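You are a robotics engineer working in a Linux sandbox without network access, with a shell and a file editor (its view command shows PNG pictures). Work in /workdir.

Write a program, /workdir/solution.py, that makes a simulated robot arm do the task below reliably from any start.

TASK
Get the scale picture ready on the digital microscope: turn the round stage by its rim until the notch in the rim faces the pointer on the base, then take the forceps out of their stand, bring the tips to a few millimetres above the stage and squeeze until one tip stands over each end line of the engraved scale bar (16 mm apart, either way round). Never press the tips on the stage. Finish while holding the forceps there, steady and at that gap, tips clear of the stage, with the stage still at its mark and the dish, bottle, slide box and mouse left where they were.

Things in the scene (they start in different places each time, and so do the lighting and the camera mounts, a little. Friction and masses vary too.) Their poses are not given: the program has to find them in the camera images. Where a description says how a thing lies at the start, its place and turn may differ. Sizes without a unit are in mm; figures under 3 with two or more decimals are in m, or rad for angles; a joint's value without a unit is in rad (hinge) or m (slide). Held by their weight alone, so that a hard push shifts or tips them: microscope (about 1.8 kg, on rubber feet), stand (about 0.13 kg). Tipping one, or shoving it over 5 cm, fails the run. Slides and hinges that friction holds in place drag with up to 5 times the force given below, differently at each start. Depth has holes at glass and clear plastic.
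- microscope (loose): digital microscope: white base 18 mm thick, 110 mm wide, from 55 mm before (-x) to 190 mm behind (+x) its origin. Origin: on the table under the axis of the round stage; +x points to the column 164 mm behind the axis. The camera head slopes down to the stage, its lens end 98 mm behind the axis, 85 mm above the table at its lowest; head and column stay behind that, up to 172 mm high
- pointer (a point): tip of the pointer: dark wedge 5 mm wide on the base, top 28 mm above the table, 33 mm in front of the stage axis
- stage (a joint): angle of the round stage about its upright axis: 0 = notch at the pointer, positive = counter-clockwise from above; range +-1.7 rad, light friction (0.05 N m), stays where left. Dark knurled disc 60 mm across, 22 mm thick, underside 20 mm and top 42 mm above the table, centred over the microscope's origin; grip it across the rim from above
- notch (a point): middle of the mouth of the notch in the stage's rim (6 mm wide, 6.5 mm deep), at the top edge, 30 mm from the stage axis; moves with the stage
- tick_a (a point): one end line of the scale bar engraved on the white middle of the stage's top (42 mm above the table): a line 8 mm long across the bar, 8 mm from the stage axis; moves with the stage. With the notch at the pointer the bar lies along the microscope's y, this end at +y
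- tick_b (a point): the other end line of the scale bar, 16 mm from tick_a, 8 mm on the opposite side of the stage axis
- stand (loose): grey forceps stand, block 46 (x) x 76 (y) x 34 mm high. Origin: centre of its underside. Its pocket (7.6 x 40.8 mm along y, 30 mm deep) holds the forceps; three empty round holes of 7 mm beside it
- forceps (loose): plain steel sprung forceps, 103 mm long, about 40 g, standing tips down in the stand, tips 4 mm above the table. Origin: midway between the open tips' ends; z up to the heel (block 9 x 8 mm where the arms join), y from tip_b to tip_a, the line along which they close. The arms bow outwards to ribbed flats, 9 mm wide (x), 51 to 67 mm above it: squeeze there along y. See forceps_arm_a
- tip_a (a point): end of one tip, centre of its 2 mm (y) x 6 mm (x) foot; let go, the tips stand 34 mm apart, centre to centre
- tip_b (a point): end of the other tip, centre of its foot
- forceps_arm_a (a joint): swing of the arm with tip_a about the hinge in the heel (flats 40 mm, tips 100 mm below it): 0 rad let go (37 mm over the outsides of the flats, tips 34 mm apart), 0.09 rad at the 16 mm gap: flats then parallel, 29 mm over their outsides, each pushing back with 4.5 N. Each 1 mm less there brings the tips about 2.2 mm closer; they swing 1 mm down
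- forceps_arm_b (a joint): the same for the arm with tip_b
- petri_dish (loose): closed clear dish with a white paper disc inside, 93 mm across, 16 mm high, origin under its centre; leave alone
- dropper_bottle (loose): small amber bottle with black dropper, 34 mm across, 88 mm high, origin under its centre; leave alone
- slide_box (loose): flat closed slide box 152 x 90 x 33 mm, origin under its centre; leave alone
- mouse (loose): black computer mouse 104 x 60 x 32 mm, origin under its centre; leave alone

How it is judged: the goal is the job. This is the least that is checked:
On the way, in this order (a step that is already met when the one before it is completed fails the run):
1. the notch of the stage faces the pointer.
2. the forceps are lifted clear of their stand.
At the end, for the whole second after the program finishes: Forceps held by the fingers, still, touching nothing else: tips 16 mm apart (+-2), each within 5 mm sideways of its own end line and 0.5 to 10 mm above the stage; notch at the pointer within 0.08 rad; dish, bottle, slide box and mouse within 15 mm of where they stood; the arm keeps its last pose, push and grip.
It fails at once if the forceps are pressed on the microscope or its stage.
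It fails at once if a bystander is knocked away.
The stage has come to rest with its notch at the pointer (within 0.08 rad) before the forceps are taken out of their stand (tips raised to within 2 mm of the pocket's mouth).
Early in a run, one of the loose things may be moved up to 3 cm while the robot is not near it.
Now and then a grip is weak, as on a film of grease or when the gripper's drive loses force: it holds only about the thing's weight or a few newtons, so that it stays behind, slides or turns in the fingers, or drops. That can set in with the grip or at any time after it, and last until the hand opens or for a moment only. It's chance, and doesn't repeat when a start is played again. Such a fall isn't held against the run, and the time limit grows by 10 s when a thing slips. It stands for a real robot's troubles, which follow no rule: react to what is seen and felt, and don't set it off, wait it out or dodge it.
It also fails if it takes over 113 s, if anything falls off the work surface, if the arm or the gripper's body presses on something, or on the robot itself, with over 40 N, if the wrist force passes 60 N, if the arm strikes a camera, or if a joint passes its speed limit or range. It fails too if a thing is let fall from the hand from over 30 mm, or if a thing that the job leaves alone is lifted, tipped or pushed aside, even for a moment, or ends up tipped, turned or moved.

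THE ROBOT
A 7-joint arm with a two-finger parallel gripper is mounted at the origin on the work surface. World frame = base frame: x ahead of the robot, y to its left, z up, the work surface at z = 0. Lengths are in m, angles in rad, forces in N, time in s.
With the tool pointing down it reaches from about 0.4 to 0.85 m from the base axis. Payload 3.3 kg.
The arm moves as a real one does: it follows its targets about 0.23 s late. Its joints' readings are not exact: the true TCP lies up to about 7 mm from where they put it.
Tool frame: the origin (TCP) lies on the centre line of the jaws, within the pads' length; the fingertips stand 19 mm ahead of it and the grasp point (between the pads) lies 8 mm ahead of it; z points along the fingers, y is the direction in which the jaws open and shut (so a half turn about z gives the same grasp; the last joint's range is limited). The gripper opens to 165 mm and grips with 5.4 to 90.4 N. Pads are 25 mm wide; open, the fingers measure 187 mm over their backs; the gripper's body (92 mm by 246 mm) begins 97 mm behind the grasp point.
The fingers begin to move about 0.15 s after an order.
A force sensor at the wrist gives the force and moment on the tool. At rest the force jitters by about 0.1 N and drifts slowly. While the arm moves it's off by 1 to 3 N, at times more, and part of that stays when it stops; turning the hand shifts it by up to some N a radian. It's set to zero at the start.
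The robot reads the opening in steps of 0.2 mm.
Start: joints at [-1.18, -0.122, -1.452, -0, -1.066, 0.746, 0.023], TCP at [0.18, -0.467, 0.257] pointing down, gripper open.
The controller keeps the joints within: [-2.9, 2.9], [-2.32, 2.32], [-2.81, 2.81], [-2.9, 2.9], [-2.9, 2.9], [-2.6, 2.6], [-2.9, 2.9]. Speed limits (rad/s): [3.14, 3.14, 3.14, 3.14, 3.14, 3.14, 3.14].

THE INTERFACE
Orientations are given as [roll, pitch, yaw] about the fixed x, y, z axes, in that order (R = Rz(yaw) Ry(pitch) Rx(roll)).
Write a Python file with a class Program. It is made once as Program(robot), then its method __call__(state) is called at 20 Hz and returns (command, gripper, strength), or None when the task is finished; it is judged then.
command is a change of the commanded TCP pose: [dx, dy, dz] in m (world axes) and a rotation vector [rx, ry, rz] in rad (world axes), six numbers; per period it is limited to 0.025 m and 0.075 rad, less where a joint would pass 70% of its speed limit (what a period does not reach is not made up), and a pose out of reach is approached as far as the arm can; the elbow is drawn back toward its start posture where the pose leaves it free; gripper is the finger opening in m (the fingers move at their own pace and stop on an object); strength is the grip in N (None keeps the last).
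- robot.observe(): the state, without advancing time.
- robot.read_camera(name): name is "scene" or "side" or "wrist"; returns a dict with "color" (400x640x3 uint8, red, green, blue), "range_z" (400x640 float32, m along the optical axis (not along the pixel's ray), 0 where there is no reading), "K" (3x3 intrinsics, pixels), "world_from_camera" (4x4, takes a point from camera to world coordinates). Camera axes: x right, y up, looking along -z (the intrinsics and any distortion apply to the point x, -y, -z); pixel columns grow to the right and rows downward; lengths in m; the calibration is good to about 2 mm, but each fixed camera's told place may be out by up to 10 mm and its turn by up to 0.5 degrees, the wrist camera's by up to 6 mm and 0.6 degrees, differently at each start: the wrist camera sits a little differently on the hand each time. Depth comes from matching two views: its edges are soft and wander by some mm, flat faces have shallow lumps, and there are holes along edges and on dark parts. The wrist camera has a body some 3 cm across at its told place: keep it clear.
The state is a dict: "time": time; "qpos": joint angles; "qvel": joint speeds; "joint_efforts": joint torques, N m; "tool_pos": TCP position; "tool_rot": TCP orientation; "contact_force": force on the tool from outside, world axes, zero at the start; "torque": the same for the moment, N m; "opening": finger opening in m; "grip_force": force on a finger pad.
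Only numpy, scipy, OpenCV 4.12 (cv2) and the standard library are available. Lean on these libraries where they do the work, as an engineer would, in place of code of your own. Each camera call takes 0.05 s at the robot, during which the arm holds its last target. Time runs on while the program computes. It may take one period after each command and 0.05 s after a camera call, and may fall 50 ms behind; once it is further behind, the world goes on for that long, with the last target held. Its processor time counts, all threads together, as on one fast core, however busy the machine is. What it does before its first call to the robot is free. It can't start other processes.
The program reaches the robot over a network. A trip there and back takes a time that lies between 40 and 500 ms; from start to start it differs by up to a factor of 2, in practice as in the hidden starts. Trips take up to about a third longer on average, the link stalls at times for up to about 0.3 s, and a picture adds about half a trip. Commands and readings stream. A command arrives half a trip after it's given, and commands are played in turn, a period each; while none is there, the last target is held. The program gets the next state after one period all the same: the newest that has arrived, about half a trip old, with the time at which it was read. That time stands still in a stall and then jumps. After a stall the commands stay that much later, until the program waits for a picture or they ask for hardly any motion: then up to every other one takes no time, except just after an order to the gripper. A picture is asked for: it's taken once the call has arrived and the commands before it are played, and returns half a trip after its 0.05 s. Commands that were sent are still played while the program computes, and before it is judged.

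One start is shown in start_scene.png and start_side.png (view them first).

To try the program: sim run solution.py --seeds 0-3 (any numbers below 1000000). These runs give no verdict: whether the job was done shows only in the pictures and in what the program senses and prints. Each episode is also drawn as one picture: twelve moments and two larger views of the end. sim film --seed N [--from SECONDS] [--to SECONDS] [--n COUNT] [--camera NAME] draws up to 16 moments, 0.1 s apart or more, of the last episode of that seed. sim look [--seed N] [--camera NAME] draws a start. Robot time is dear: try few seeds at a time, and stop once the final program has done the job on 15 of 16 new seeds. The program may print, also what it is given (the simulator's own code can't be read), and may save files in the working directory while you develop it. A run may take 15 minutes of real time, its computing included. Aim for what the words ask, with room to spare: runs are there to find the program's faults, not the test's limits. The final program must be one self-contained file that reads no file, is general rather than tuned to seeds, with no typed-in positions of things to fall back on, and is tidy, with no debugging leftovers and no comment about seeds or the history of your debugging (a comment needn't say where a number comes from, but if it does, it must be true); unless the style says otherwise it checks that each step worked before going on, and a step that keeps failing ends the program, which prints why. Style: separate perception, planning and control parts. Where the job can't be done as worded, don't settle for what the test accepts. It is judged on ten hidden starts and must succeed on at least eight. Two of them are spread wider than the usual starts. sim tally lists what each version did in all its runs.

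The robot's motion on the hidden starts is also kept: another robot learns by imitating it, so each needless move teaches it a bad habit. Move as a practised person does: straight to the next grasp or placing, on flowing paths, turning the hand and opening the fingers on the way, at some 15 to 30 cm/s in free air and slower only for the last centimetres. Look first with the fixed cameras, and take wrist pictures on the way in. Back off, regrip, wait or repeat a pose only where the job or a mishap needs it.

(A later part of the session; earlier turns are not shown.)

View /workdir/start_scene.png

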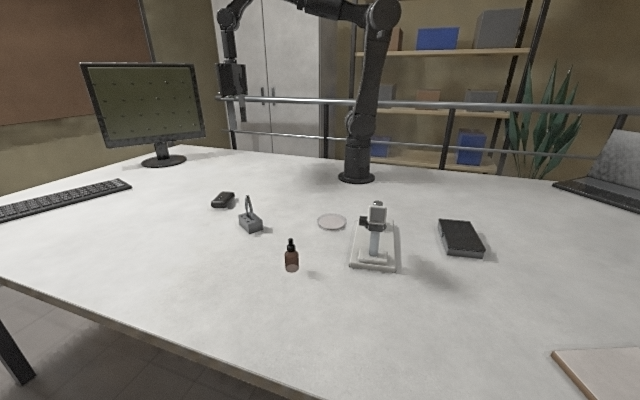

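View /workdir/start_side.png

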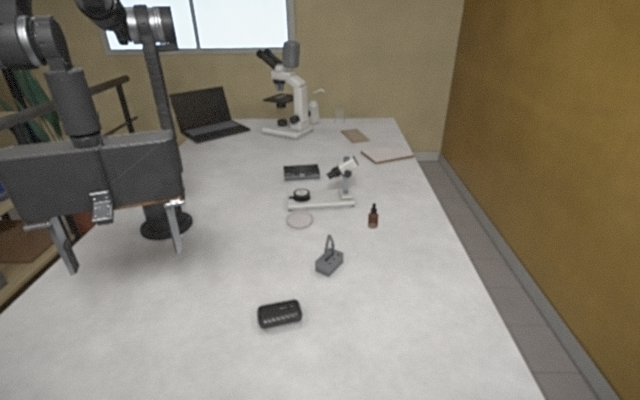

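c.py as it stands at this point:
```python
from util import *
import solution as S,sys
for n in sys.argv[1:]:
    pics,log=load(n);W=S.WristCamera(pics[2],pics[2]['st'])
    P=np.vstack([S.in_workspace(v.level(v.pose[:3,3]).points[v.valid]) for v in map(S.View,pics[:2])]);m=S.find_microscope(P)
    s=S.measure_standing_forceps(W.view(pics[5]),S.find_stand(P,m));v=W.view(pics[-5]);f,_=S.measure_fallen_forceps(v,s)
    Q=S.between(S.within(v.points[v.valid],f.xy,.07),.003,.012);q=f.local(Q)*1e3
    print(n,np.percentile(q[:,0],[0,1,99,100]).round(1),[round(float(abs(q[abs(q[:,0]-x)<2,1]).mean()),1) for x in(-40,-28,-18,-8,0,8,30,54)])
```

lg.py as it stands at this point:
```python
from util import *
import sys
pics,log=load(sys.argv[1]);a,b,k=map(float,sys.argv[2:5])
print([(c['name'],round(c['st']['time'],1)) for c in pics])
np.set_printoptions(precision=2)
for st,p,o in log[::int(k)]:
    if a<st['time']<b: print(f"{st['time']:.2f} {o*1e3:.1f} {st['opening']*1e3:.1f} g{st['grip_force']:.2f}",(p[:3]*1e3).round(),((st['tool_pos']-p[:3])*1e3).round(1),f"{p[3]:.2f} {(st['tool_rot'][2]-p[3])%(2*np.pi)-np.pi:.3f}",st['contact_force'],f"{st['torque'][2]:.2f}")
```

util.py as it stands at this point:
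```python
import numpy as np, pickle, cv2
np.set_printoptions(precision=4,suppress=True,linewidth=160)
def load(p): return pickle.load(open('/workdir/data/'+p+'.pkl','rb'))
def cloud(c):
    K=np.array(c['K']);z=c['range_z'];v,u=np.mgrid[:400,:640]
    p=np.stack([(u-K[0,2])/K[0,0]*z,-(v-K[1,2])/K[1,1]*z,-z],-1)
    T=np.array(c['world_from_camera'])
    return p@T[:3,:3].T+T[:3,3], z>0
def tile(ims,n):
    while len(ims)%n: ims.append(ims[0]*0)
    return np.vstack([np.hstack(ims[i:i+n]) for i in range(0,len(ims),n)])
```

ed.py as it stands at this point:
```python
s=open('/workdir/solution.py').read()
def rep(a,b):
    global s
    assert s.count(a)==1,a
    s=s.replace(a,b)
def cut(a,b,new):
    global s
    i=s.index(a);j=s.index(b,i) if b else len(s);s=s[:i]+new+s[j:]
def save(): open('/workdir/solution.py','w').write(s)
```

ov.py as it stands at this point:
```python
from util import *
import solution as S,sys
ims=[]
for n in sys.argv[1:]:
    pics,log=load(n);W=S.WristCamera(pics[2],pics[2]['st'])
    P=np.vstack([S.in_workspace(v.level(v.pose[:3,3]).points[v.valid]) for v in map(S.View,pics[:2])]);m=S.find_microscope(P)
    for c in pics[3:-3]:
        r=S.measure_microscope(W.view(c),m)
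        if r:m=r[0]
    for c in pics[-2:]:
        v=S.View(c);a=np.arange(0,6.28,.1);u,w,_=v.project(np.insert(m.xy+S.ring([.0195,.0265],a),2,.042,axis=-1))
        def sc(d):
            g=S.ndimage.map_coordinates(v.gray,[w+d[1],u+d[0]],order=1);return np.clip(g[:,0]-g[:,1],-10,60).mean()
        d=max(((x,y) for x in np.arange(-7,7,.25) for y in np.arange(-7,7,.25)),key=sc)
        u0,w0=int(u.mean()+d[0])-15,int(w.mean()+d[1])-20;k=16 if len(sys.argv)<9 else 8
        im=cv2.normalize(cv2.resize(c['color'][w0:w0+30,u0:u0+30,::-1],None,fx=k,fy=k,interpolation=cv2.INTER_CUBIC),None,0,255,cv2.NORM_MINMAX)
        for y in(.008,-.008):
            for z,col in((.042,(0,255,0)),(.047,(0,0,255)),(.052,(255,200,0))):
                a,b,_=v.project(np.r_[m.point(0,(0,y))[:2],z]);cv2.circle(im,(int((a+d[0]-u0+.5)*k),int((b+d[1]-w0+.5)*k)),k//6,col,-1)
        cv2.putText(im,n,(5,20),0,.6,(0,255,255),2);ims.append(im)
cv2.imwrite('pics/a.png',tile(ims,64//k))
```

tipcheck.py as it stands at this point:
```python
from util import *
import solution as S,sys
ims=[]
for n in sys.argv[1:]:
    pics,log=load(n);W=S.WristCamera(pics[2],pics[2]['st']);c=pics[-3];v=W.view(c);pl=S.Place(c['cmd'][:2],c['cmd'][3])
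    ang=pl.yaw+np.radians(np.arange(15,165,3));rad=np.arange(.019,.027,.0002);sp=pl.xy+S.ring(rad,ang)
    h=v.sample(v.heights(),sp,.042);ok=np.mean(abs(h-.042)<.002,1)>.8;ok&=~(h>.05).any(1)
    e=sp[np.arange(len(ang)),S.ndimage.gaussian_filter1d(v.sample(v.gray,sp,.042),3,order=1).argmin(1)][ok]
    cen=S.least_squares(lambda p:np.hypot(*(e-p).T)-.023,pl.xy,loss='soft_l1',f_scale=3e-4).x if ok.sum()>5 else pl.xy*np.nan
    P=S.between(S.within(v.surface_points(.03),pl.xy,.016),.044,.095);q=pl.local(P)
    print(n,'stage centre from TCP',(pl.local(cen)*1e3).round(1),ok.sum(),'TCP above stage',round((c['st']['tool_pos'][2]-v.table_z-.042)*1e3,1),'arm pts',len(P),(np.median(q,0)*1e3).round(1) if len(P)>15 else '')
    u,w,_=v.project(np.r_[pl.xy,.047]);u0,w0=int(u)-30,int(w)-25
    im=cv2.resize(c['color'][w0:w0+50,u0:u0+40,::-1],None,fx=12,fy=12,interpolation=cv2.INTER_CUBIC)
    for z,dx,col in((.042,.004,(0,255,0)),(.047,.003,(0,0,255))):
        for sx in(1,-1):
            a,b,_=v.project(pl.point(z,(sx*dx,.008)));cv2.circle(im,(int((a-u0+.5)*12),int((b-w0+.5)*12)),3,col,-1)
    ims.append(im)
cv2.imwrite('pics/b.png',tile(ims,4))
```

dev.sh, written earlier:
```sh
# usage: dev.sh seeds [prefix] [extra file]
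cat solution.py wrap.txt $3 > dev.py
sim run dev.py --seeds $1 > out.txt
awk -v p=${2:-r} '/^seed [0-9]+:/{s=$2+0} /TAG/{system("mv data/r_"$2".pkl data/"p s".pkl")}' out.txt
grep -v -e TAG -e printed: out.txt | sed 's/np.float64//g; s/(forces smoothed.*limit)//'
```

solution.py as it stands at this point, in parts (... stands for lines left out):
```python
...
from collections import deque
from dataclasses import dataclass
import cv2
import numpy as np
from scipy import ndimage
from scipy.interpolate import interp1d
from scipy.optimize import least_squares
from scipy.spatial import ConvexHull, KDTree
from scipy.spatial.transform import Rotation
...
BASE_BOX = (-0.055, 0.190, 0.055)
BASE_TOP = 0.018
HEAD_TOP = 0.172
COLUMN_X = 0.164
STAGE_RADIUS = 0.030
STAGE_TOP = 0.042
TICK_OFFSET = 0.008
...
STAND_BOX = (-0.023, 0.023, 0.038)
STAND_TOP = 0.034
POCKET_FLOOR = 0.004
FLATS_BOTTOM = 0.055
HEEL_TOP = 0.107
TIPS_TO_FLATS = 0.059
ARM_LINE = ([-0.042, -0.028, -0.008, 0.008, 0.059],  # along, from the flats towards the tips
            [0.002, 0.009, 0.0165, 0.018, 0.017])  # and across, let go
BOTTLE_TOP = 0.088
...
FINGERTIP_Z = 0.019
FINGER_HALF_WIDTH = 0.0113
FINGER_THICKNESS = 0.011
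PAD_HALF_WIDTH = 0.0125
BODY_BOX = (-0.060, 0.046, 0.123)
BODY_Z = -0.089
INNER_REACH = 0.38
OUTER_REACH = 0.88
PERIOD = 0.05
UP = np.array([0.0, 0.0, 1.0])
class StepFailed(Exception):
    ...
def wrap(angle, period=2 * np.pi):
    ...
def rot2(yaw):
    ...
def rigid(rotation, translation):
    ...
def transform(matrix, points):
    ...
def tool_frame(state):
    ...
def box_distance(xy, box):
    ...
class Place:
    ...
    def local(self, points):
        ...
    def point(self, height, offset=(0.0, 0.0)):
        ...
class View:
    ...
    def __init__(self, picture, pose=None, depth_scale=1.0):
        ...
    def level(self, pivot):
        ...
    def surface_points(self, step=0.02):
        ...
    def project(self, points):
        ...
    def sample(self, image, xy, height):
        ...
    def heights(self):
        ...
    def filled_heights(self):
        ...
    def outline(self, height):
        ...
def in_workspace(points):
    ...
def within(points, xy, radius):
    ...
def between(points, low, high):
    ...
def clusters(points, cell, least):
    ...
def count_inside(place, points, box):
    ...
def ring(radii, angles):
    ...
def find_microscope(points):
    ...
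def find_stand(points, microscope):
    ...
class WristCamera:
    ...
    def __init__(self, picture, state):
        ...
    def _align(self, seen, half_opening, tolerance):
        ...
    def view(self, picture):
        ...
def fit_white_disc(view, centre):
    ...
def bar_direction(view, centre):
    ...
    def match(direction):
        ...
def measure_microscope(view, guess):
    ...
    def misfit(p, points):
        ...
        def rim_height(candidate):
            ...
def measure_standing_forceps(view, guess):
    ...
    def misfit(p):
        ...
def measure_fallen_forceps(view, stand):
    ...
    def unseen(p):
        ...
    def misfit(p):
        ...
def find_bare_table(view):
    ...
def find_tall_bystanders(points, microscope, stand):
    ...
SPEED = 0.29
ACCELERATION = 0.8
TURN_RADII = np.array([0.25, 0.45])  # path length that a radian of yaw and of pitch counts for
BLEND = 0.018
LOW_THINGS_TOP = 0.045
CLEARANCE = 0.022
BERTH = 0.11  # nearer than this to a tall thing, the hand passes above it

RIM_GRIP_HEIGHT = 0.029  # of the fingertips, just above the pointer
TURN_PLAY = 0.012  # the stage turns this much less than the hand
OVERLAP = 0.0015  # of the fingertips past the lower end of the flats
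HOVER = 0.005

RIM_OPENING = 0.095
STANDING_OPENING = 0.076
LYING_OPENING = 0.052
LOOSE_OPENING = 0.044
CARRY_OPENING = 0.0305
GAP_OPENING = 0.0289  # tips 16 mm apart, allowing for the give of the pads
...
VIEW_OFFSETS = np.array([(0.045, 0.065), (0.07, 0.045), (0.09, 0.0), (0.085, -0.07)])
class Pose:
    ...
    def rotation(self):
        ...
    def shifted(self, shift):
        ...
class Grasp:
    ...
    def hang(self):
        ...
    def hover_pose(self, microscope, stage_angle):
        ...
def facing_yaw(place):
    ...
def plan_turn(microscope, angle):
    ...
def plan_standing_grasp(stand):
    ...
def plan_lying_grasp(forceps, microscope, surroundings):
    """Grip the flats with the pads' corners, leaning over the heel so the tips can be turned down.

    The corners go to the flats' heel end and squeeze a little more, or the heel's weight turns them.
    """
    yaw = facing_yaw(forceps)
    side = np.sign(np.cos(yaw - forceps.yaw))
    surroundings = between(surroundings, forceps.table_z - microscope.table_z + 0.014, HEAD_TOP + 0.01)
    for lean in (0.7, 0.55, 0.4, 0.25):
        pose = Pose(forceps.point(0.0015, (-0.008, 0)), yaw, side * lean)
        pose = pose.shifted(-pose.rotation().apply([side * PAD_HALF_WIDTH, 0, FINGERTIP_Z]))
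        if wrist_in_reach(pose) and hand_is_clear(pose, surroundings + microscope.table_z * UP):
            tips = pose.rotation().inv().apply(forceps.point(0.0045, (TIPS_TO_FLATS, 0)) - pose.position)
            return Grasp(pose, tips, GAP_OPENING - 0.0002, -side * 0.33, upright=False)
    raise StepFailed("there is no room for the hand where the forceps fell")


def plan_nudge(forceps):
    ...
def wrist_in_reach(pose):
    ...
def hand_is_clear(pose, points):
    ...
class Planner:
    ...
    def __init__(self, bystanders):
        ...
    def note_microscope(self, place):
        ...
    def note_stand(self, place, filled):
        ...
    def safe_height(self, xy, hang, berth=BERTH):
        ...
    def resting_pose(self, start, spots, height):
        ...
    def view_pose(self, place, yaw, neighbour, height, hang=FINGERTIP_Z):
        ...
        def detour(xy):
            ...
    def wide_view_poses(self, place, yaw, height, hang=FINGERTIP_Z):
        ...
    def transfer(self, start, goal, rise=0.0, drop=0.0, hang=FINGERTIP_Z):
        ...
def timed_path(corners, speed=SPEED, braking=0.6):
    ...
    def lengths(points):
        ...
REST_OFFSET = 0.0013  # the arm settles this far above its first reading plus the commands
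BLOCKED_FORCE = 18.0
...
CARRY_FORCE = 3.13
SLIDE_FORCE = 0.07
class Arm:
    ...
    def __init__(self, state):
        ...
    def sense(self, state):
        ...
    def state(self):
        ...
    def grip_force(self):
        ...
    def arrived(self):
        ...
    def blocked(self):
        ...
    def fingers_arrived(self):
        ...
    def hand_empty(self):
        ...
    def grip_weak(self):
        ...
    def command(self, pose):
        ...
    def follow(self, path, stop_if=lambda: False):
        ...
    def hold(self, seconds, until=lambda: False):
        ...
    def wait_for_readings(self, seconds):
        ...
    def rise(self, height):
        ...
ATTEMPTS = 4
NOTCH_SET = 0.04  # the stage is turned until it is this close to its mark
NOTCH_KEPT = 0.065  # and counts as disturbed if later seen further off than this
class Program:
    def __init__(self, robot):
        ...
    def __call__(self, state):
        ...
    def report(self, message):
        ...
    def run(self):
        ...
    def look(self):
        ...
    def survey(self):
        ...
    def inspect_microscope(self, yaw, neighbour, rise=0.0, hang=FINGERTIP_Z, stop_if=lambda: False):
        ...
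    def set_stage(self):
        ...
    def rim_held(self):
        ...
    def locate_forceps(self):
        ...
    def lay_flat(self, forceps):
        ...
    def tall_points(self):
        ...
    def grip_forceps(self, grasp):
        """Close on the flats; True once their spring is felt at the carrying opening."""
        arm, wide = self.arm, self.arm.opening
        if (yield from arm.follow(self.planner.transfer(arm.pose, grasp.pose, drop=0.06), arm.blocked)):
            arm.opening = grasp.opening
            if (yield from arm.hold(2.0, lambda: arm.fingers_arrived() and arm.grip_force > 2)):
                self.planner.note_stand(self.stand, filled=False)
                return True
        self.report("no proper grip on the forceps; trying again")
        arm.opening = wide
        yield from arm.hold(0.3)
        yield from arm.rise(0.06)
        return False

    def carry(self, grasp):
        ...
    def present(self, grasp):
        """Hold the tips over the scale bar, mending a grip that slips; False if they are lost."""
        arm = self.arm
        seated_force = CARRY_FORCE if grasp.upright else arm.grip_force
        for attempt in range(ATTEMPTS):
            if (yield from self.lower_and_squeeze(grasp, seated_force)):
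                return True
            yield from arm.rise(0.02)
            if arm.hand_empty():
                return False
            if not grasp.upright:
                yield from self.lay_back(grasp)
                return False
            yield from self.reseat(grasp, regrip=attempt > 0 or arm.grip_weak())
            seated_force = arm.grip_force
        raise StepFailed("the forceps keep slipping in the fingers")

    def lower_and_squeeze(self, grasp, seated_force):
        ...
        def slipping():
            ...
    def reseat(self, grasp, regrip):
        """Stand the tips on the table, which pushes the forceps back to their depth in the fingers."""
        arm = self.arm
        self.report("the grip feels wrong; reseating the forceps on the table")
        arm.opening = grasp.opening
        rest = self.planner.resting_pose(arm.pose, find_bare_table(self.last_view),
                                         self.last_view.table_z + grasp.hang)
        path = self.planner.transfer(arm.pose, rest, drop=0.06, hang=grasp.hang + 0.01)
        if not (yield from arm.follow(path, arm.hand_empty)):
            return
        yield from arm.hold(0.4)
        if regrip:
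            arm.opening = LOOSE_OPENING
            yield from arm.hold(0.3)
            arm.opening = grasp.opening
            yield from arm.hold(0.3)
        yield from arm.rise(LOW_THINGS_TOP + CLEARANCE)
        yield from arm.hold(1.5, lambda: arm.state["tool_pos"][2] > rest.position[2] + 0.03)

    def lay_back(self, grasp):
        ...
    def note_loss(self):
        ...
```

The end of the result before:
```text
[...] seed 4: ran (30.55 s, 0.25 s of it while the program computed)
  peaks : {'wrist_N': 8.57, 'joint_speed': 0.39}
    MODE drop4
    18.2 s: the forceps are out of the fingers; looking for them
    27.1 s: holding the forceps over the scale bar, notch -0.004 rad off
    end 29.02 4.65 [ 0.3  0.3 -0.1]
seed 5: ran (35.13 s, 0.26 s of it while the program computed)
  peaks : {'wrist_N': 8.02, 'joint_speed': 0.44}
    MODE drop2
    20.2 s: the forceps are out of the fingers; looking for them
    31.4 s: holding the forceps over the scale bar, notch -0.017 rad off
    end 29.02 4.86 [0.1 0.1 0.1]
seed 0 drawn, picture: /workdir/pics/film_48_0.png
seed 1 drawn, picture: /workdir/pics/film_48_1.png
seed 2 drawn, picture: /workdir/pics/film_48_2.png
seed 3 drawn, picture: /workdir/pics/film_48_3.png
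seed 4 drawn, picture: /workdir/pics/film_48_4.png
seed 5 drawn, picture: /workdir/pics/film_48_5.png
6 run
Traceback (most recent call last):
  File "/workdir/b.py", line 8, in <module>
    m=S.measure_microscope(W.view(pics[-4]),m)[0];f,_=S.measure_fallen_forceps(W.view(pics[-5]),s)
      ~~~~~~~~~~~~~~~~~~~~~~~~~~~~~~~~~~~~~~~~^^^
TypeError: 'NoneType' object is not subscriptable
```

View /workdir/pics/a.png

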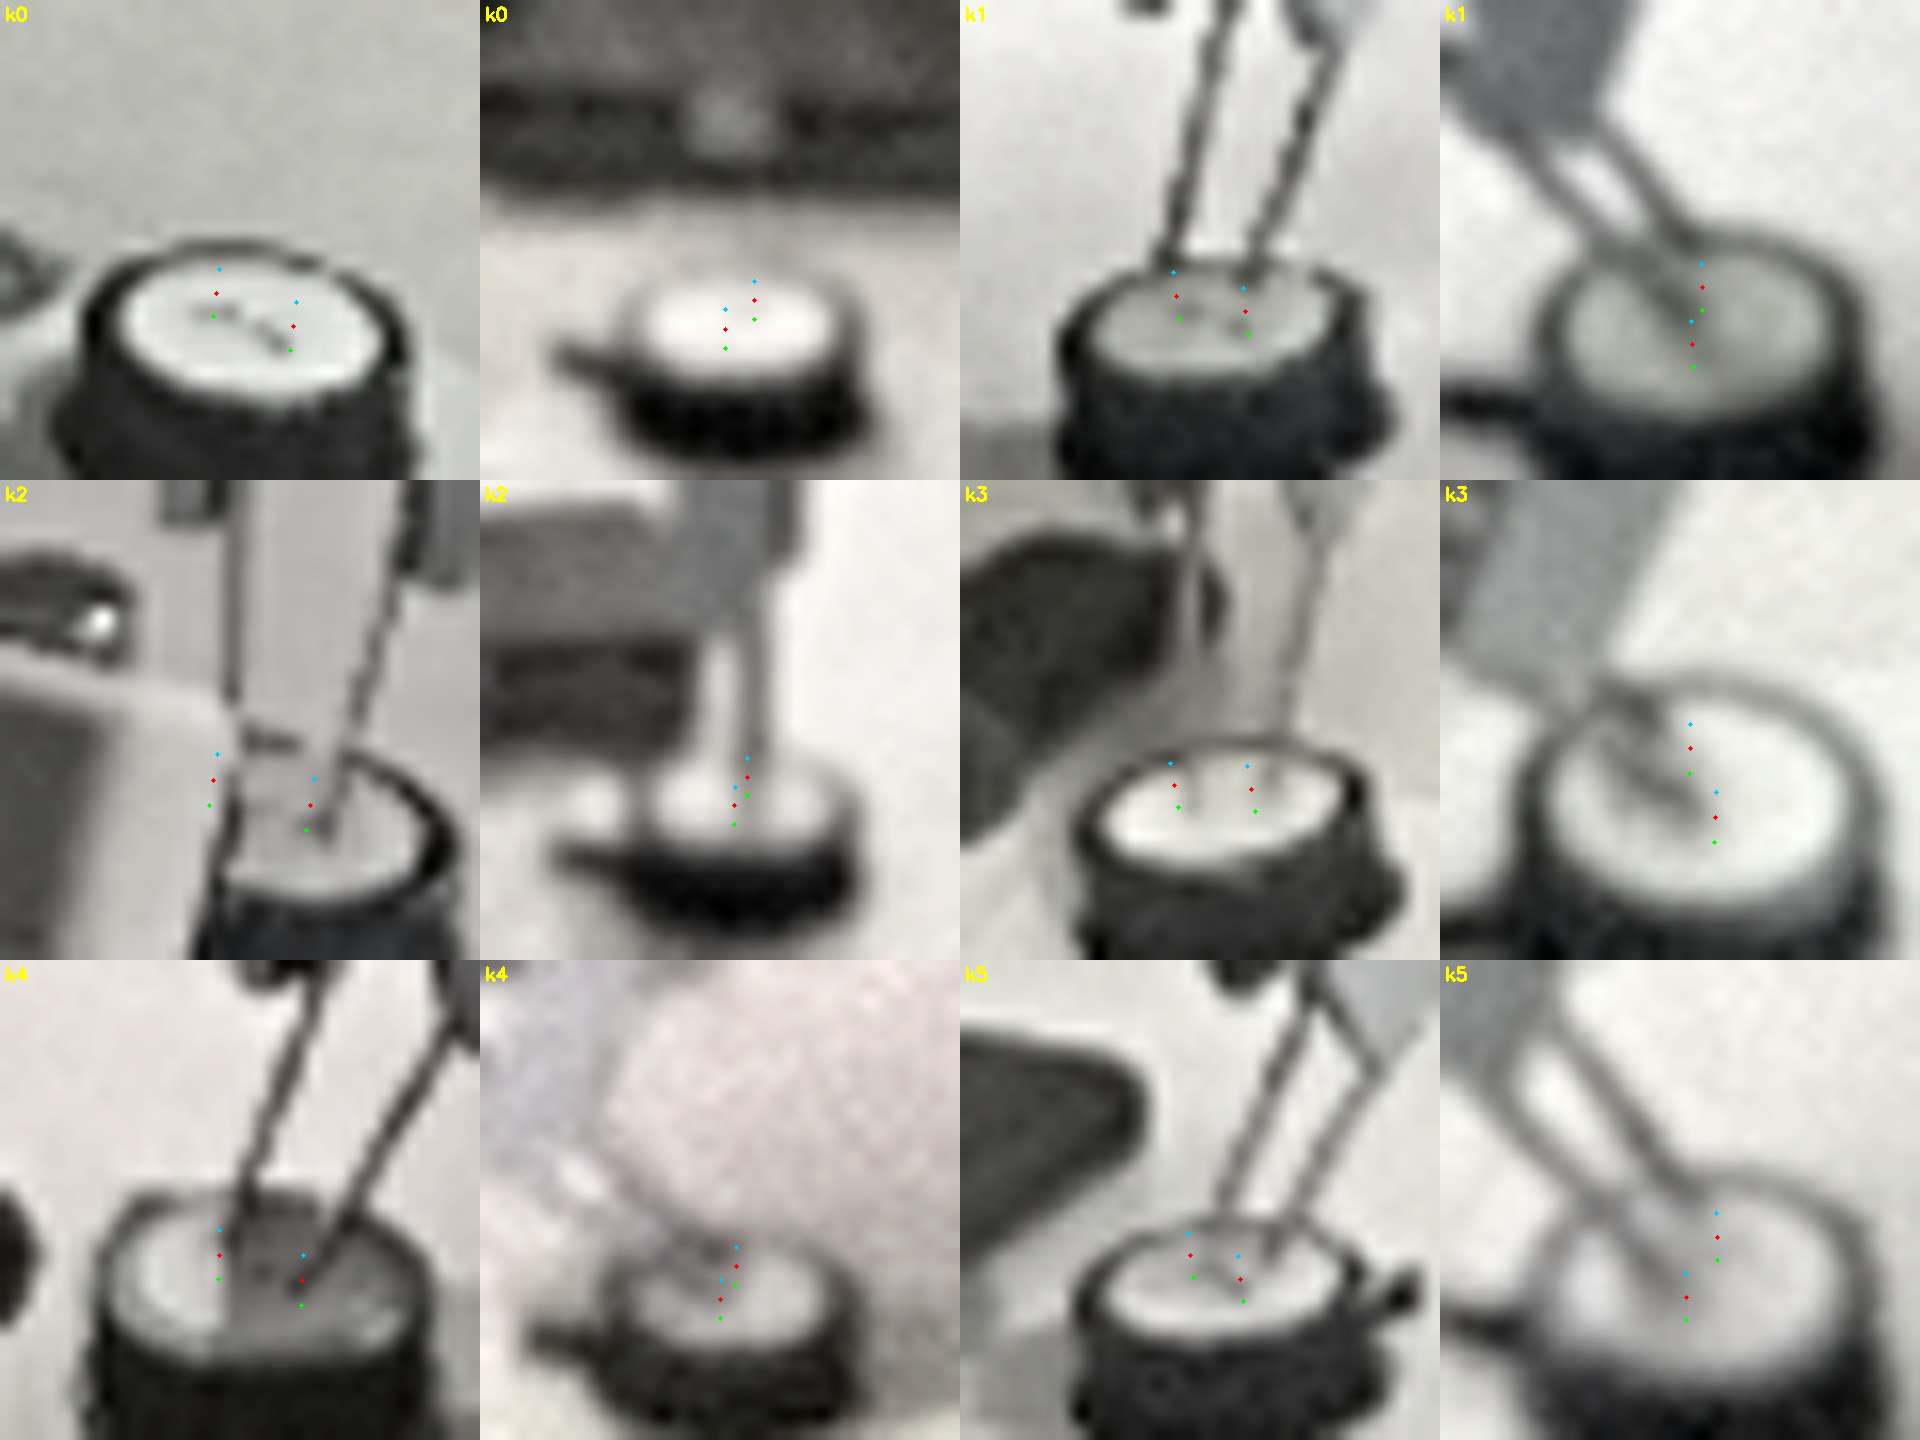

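```bash
cd /workdir; python3 b.py k3 k5; cp pics/a.png pics/b.png; python3 c.py k1 k3 k4 k5; python3 lg.py k5 24.3 27.2 2; python3 - <<'E'
from util import *
pics,log=load('k0')
cv2.imwrite('pics/a.png',np.vstack([tile([c['color'][...,::-1] for c in pics[6:11]+pics[-1:]],3),cv2.imread('pics/b.png')]))
E
```

View /workdir/pics/a.png

```text
k3 [ 0.3957 -0.1882  0.0289  0.3388  0.55  ] err [0.3813 0.0727 1.0527] [-0.9028 -0.3531  1.8683] [3.83 5.01 4.93 4.94 4.95 4.95 4.96 4.96 4.96]
  stage seen at [0.3615 0.4055] 72
  z 0.004570570036322025 0.00455781118790477 tilt [0.0027 0.0062]
k5 [ 0.5457 -0.1229  0.0284  1.1875  0.55  ] err [0.2154 0.2286 1.0672] [-0.4701 -2.1535  1.67  ] [2.95 5.21 4.95 4.95 4.95 4.96 4.97 4.97 4.97 4.98 4.98]
  stage seen at [0.3809 0.1414] 65
  z 0.00422777616912505 0.004134803917968666 tilt [-0.0001  0.0068]
k1 [-45.  -43.2  58.7  68.5] [2.3, 9.6, 13.0, 15.8, 16.6, 16.7, 16.8, 21.7]
k3 [-45.5 -43.4  57.1  58.4] [2.7, 10.3, 13.0, 16.5, 16.9, 17.8, 16.9, 16.1]
k4 [-66.  -62.6  58.8  63.3] [4.9, 9.8, 15.5, 17.1, 16.2, 17.5, 17.2, 21.8]
k5 [-43.4 -43.1  59.8  61.4] [3.0, 9.1, 12.6, 16.4, 17.5, 17.9, 16.6, 17.1]
[('scene', 0.6), ('side', 1.3), ('wrist', 2.1), ('wrist', 4.5), ('wrist', 10.9), ('wrist', 13.6), ('wrist', 19.1), ('wrist', 21.9), ('wrist', 28.8), ('wrist', 32.2), ('scene', 32.9), ('side', 33.6)]
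24.43 52.0 52.1 g0.00 [ 546. -123.   30.] [-15.2 -10.4  67.3] 1.19 -0.124 [ 0.08 -2.04 -0.55] -0.13
24.51 52.0 52.1 g0.00 [ 546. -123.   28.] [-10.5  -7.3  62.6] 1.19 -0.080 [-0.32 -2.92 -1.93] -0.11
24.61 28.7 52.1 g0.00 [ 546. -123.   28.] [-6.3 -4.4 52.2] 1.19 -0.041 [ 0.9  -1.64 -0.97] -0.15
24.72 28.7 52.1 g0.00 [ 546. -123.   28.] [-4.5 -1.9 39.2] 1.19 -0.017 [-0.24 -1.44 -1.97] -0.08
24.77 28.7 52.1 g0.00 [ 546. -123.   28.] [-3.2 -1.5 34.1] 1.19 -0.010 [ 0.34 -1.71 -1.36] -0.09
24.82 28.7 52.1 g0.00 [ 546. -123.   28.] [-1.4 -1.6 29.4] 1.19 -0.005 [ 0.55 -3.04 -0.33] -0.15
25.01 28.7 52.1 g0.00 [ 546. -123.   28.] [ 0.  -0.7 12.3] 1.19 0.001 [-0.39 -2.28 -0.99] -0.11
25.12 28.7 52.1 g0.00 [ 546. -123.   28.] [-0.  -0.2  5.7] 1.19 0.001 [ 0.24 -2.74 -0.11] -0.14
25.22 28.7 52.1 g0.00 [ 546. -123.   28.] [0.  0.  2.8] 1.19 0.001 [-0.09 -3.03 -0.84] -0.12
25.32 28.7 37.8 g0.02 [ 546. -123.   28.] [0.2 0.1 1.3] 1.19 0.001 [ 0.05 -2.6  -0.81] -0.14
25.42 28.7 29.9 g4.43 [ 546. -123.   28.] [0.4 0.3 1.1] 1.19 -0.001 [-0.59 -2.17  2.41] -0.11
25.52 28.7 29.0 g5.17 [ 546. -123.   29.] [0.6 0.3 0. ] 1.19 -0.002 [-0.66 -2.32  3.42] -0.08
25.63 28.7 28.8 g5.25 [ 546. -123.   37.] [ 0.7  0.3 -8. ] 1.19 -0.001 [-1.07 -2.38  5.12] -0.03
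25.73 28.7 28.8 g5.17 [ 546. -123.   53.] [  0.7   0.3 -23.9] 1.19 -0.001 [-1.23 -2.54  5.93] -0.02
25.77 28.7 28.8 g5.20 [ 546. -123.   77.] [  0.7   0.3 -47.8] 1.19 -0.001 [-1.26 -2.72  6.29] -0.01
25.88 28.7 28.8 g5.22 [ 546. -123.  101.] [  0.7   0.3 -71.6] 1.19 -0.000 [-1.29 -2.98  6.68] -0.02
26.03 28.7 28.8 g5.17 [ 545. -123.  119.] [  1.1   0.5 -89.5] 1.18 0.006 [-1.46 -3.14  7.41] -0.04
26.12 28.7 28.8 g5.19 [ 544. -123.  131.] [   2.6    0.8 -101.2] 1.16 0.029 [-1.4  -3.5   7.22] -0.07
26.23 28.7 28.8 g4.94 [ 541. -124.  135.] [   5.6    1.7 -106. ] 1.11 0.075 [ 0.24 -3.1   5.1 ] -0.19
26.32 28.7 28.8 g4.94 [ 536. -125.  137.] [   9.2    3.3 -105.2] 1.04 0.146 [-0.27 -2.36 -2.77] -0.13
26.43 28.7 28.8 g4.94 [ 530. -127.  137.] [ 14.2   6.3 -94.4] 0.94 0.241 [ 0.39 -2.57 -4.76] -0.10
26.51 28.7 28.8 g4.94 [ 524. -128.  137.] [ 21.6   7.5 -79. ] 0.85 0.339 [ 0.18 -1.51 -3.4 ] -0.11
26.59 28.7 28.8 g4.95 [ 517. -130.  137.] [ 29.    8.5 -60.8] 0.75 0.439 [ 0.04 -1.24 -2.88] -0.11
26.69 28.7 28.8 g4.95 [ 511. -131.  138.] [ 35.9   9.3 -39.9] 0.65 0.536 [-0.8  -2.44 -1.39] -0.14
26.73 28.7 28.8 g4.95 [ 505. -133.  138.] [ 42.   10.5 -32.5] 0.56 0.631 [ 0.01 -3.02 -0.37] -0.08
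26.82 28.7 28.8 g4.95 [ 498. -135.  138.] [ 47.2  11.3 -20.3] 0.46 0.713 [-1.48 -3.74 -0.19] -0.14
27.01 28.7 28.8 g4.95 [ 492. -136.  138.] [48.4  9.3 -3.6] 0.36 0.726 [ 0.28 -1.52 -1.19] -0.13
27.12 28.7 28.8 g4.95 [ 486. -138.  139.] [48.6  9.7 -0.8] 0.26 0.735 [ 0.12 -3.    0.05] -0.11
```

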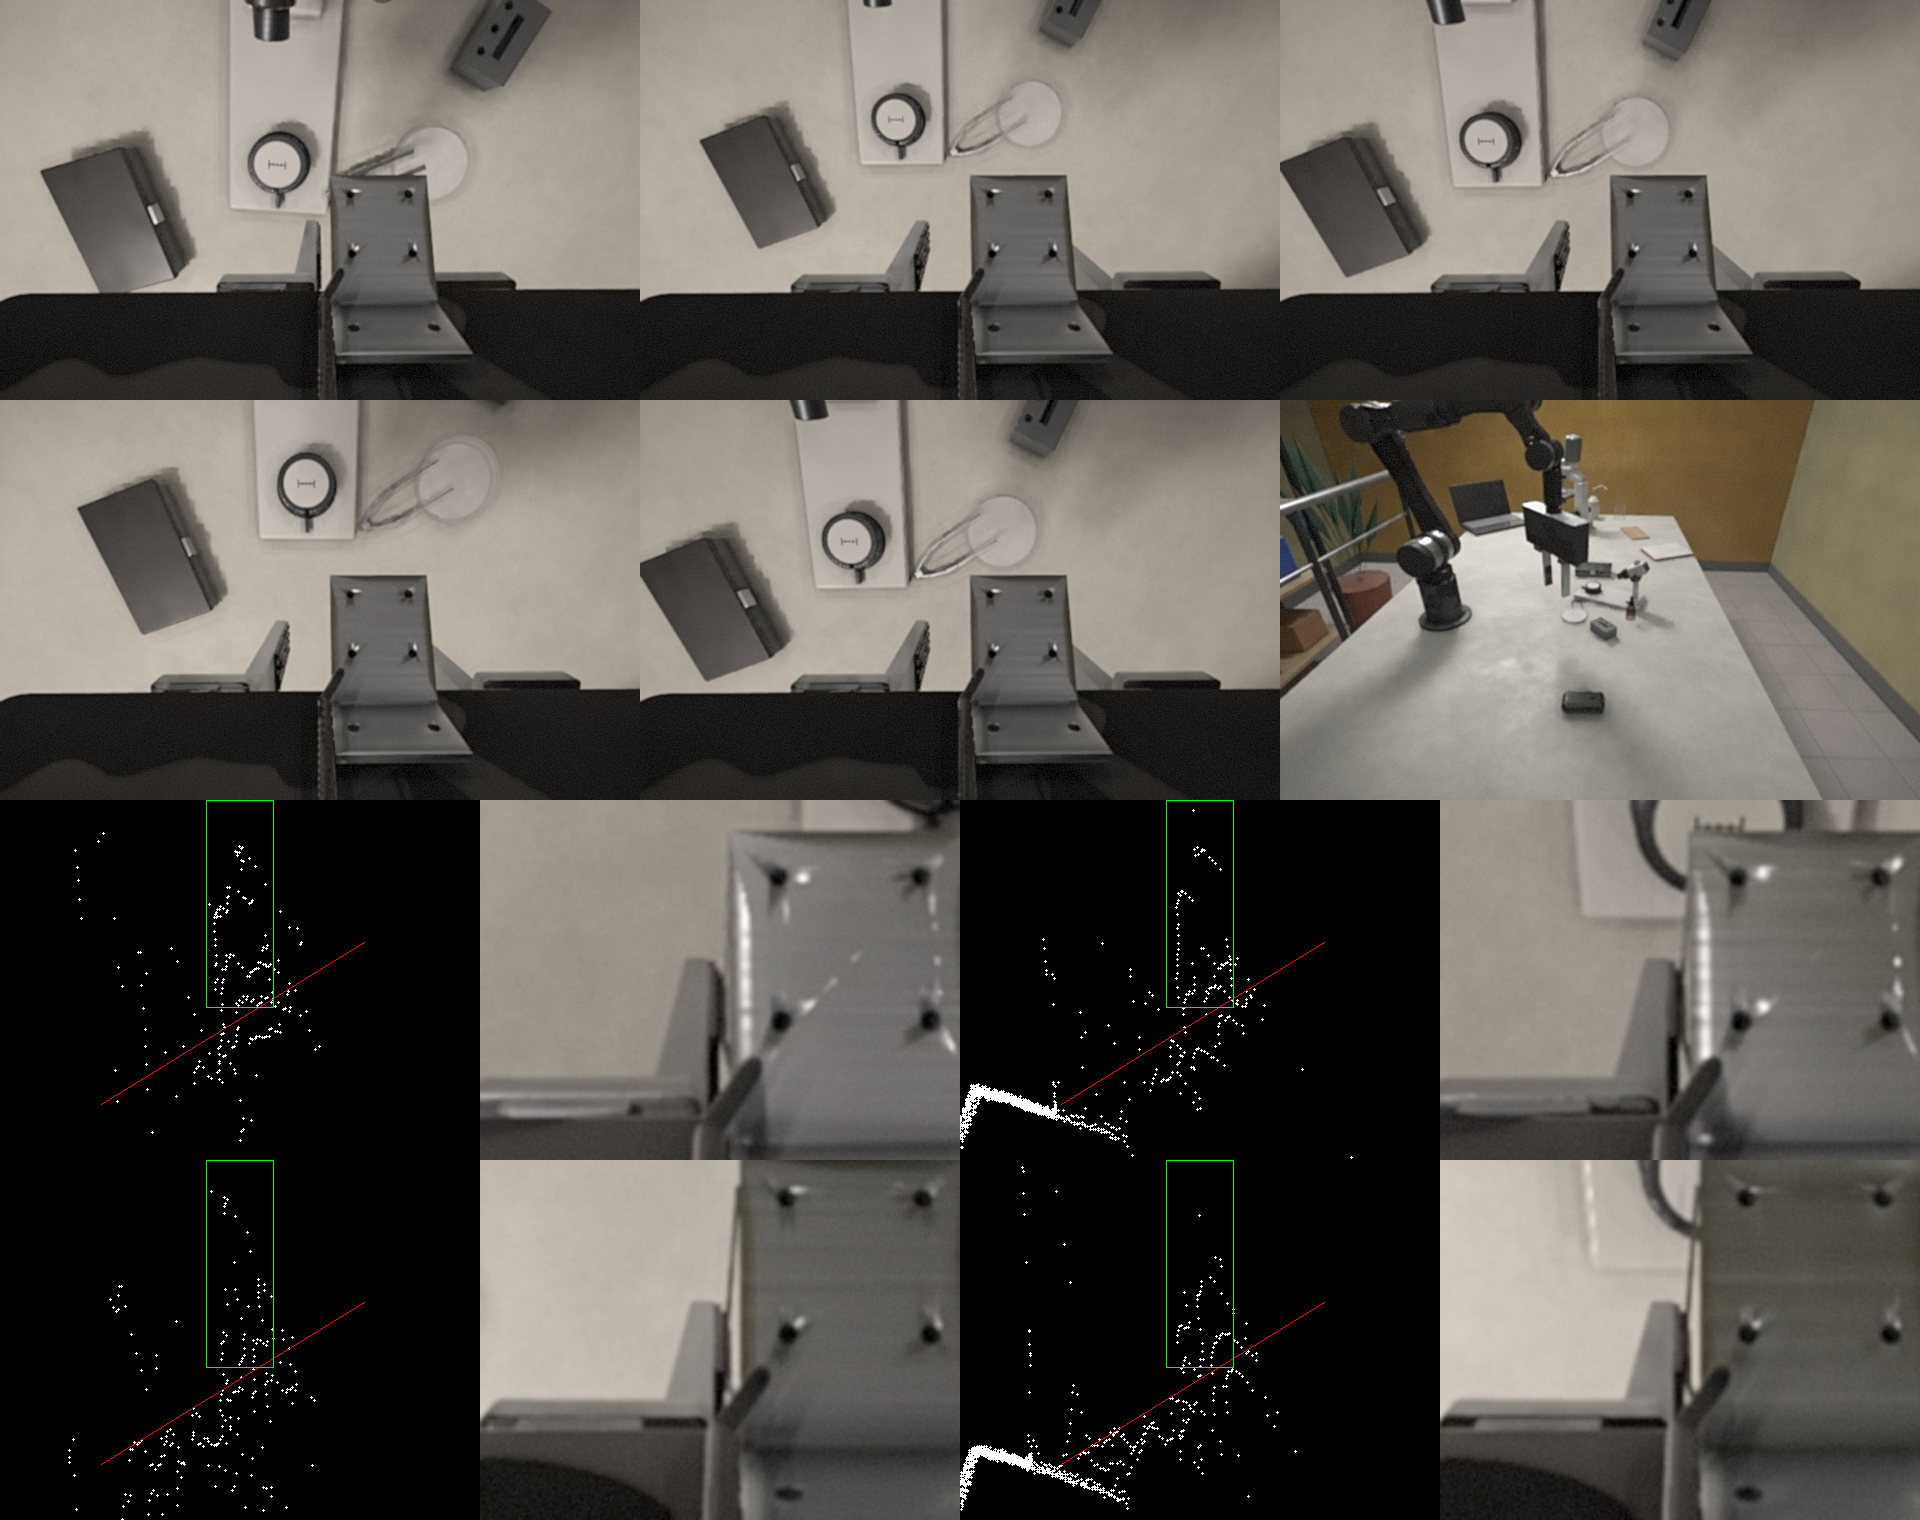

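```bash
cd /workdir; python3 - <<'E'
from ed import *
rep("            tips = pose.rotation().inv().apply(forceps.point(0.0045, (TIPS_TO_FLATS, 0)) - pose.position)\n",
"            tips = forceps.point(0.0045, (TIPS_TO_FLATS - CORNER_GRIP_SHORTFALL, 0))\n            tips = pose.rotation().inv().apply(tips - pose.position)\n")
rep("HOVER = 0.005\n","CORNER_GRIP_SHORTFALL = 0.0025  # picked up from the table, the tips end up about this much short\nHOVER = 0.005\n")
rep("            arm.opening = grasp.opening\n            if (yield from arm.hold(2.0, lambda","            if not grasp.upright:\n                yield from arm.hold(2.0, arm.arrived)\n            arm.opening = grasp.opening\n            if (yield from arm.hold(2.0, lambda")
save()
E
bash dev.sh 100-115 f | grep -v drawn; python3 ov.py f{100..115}; python3 tipcheck.py f{100..115}
```

View /workdir/pics/a.png

```text
seed 100: ran (21.76 s, 0.22 s of it while the program computed)
  peaks : {'wrist_N': 7.03, 'joint_speed': 0.37}
    19.1 s: holding the forceps over the scale bar, notch -0.018 rad off
    end 29.02 4.49 [ 0.1  0.2 -0. ]
seed 101: ran (23.27 s, 0.15 s of it while the program computed)
  peaks : {'wrist_N': 6.19, 'joint_speed': 0.24}
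    19.8 s: holding the forceps over the scale bar, notch +0.004 rad off
    end 29.02 4.37 [ 0.2  0.2 -0. ]
seed 102: ran (22.57 s, 0.19 s of it while the program computed)
  peaks : {'wrist_N': 6.72, 'joint_speed': 0.5}
    19.8 s: holding the forceps over the scale bar, notch -0.006 rad off
    end 29.02 4.5 [0.4 0.4 0. ]
seed 103: ran (21.97 s, 0.17 s of it while the program computed)
  peaks : {'wrist_N': 8.73, 'joint_speed': 0.35}
    19.1 s: holding the forceps over the scale bar, notch +0.006 rad off
    end 29.02 4.44 [0.4 0.1 0. ]
seed 104: ran (21.43 s, 0.15 s of it while the program computed)
  peaks : {'wrist_N': 5.93, 'joint_speed': 0.54}
    18.7 s: holding the forceps over the scale bar, notch -0.012 rad off
    end 29.02 4.53 [ 0.1  0.3 -0. ]
seed 105: ran (21.88 s, 0.17 s of it while the program computed)
  peaks : {'wrist_N': 8.82, 'joint_speed': 0.38}
    19.2 s: holding the forceps over the scale bar, notch -0.017 rad off
    end 29.02 4.38 [0.3 0.4 0. ]
seed 106: ran (21.94 s, 0.22 s of it while the program computed)
  peaks : {'wrist_N': 7.72, 'joint_speed': 0.25}
    19.1 s: holding the forceps over the scale bar, notch -0.018 rad off
    end 29.02 4.49 [0.1 0.2 0. ]
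seed 107: ran (24.29 s, 0.07 s of it while the program computed)
  peaks : {'wrist_N': 5.92, 'joint_speed': 0.54}
    15.6 s: the grip feels wrong; reseating the forceps on the table
    21.5 s: holding the forceps over the scale bar, notch -0.002 rad off
    end 29.02 4.54 [ 0.1  0.2 -0.1]
seed 108: ran (24.43 s, 0.18 s of it while the program computed)
  peaks : {'wrist_N': 8.37, 'joint_speed': 0.46}
    21.2 s: holding the forceps over the scale bar, notch -0.013 rad off
    end 29.02 4.53 [ 0.1  0.3 -0. ]
seed 109: ran (23.68 s, 0.17 s of it while the program computed)
  peaks : {'wrist_N': 6.35, 'joint_speed': 0.28}
    20.3 s: holding the forceps over the scale bar, notch -0.006 rad off
    end 29.02 4.45 [ 0.1  0.2 -0. ]
seed 110: ran (25.01 s, 0.24 s of it while the program computed)
  peaks : {'wrist_N': 7.03, 'joint_speed': 0.29}
    21.7 s: holding the forceps over the scale bar, notch -0.003 rad off
    end 29.02 4.39 [ 0.1  0.2 -0.2]
seed 111: ran (22.77 s, 0.19 s of it while the program computed)
  peaks : {'wrist_N': 6.79, 'joint_speed': 0.34}
    20.1 s: holding the forceps over the scale bar, notch -0.001 rad off
    end 29.02 4.53 [0.2 0.3 0. ]
seed 112: ran (24.12 s, 0.13 s of it while the program computed)
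  peaks : {'wrist_N': 7.22, 'joint_speed': 0.3}
    20.9 s: holding the forceps over the scale bar, notch +0.010 rad off
    end 29.02 4.39 [ 0.3  0.3 -0. ]
seed 113: ran (21.03 s, 0.28 s of it while the program computed)
  peaks : {'wrist_N': 6.25, 'joint_speed': 0.26}
    18.3 s: holding the forceps over the scale bar, notch +0.004 rad off
    end 29.02 4.36 [0.1 0.4 0. ]
seed 114: ran (22.72 s, 0.25 s of it while the program computed)
  peaks : {'wrist_N': 7.56, 'joint_speed': 0.27}
    19.3 s: holding the forceps over the scale bar, notch -0.013 rad off
    end 29.02 4.36 [0.3 0.1 0. ]
seed 115: ran (20.37 s, 0.22 s of it while the program computed)
  peaks : {'wrist_N': 7.44, 'joint_speed': 0.31}
    17.5 s: holding the forceps over the scale bar, notch -0.002 rad off
    end 29.02 4.5 [ 0.2  0.1 -0. ]
16 run
f100 stage centre from TCP [-0.  -1.2] 16 TCP above stage 73.3 arm pts 0 
f101 stage centre from TCP [-0.  -0.1] 13 TCP above stage 73.2 arm pts 0 
f102 stage centre from TCP [nan nan] 4 TCP above stage 73.2 arm pts 0 
f103 stage centre from TCP [-0.   0.1] 24 TCP above stage 73.0 arm pts 55 [ 1.6 11.2]
f104 stage centre from TCP [-0. -0.] 9 TCP above stage 73.3 arm pts 0 
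f105 stage centre from TCP [ 0.  -0.5] 27 TCP above stage 73.2 arm pts 71 [2.  8.4]
f106 stage centre from TCP [ 0.1 -0. ] 21 TCP above stage 73.0 arm pts 21 [ 0.2 11.9]
f107 stage centre from TCP [-0.2  0.2] 21 TCP above stage 73.3 arm pts 12 
f108 stage centre from TCP [-0.2 -0.1] 17 TCP above stage 73.1 arm pts 0 
f109 stage centre from TCP [ 0.5 -0.2] 27 TCP above stage 73.1 arm pts 47 [1.  8.9]
f110 stage centre from TCP [-0.1  0.4] 18 TCP above stage 73.3 arm pts 1 
f111 stage centre from TCP [-0.4  0.1] 20 TCP above stage 73.3 arm pts 0 
f112 stage centre from TCP [ 0.5 -1.3] 25 TCP above stage 73.2 arm pts 55 [ 2.9 10.5]
f113 stage centre from TCP [-0.2  0.1] 12 TCP above stage 73.3 arm pts 0 
f114 stage centre from TCP [0.3 0.2] 19 TCP above stage 73.1 arm pts 4 
f115 stage centre from TCP [ 0.4 -0.3] 18 TCP above stage 73.2 arm pts 2
```

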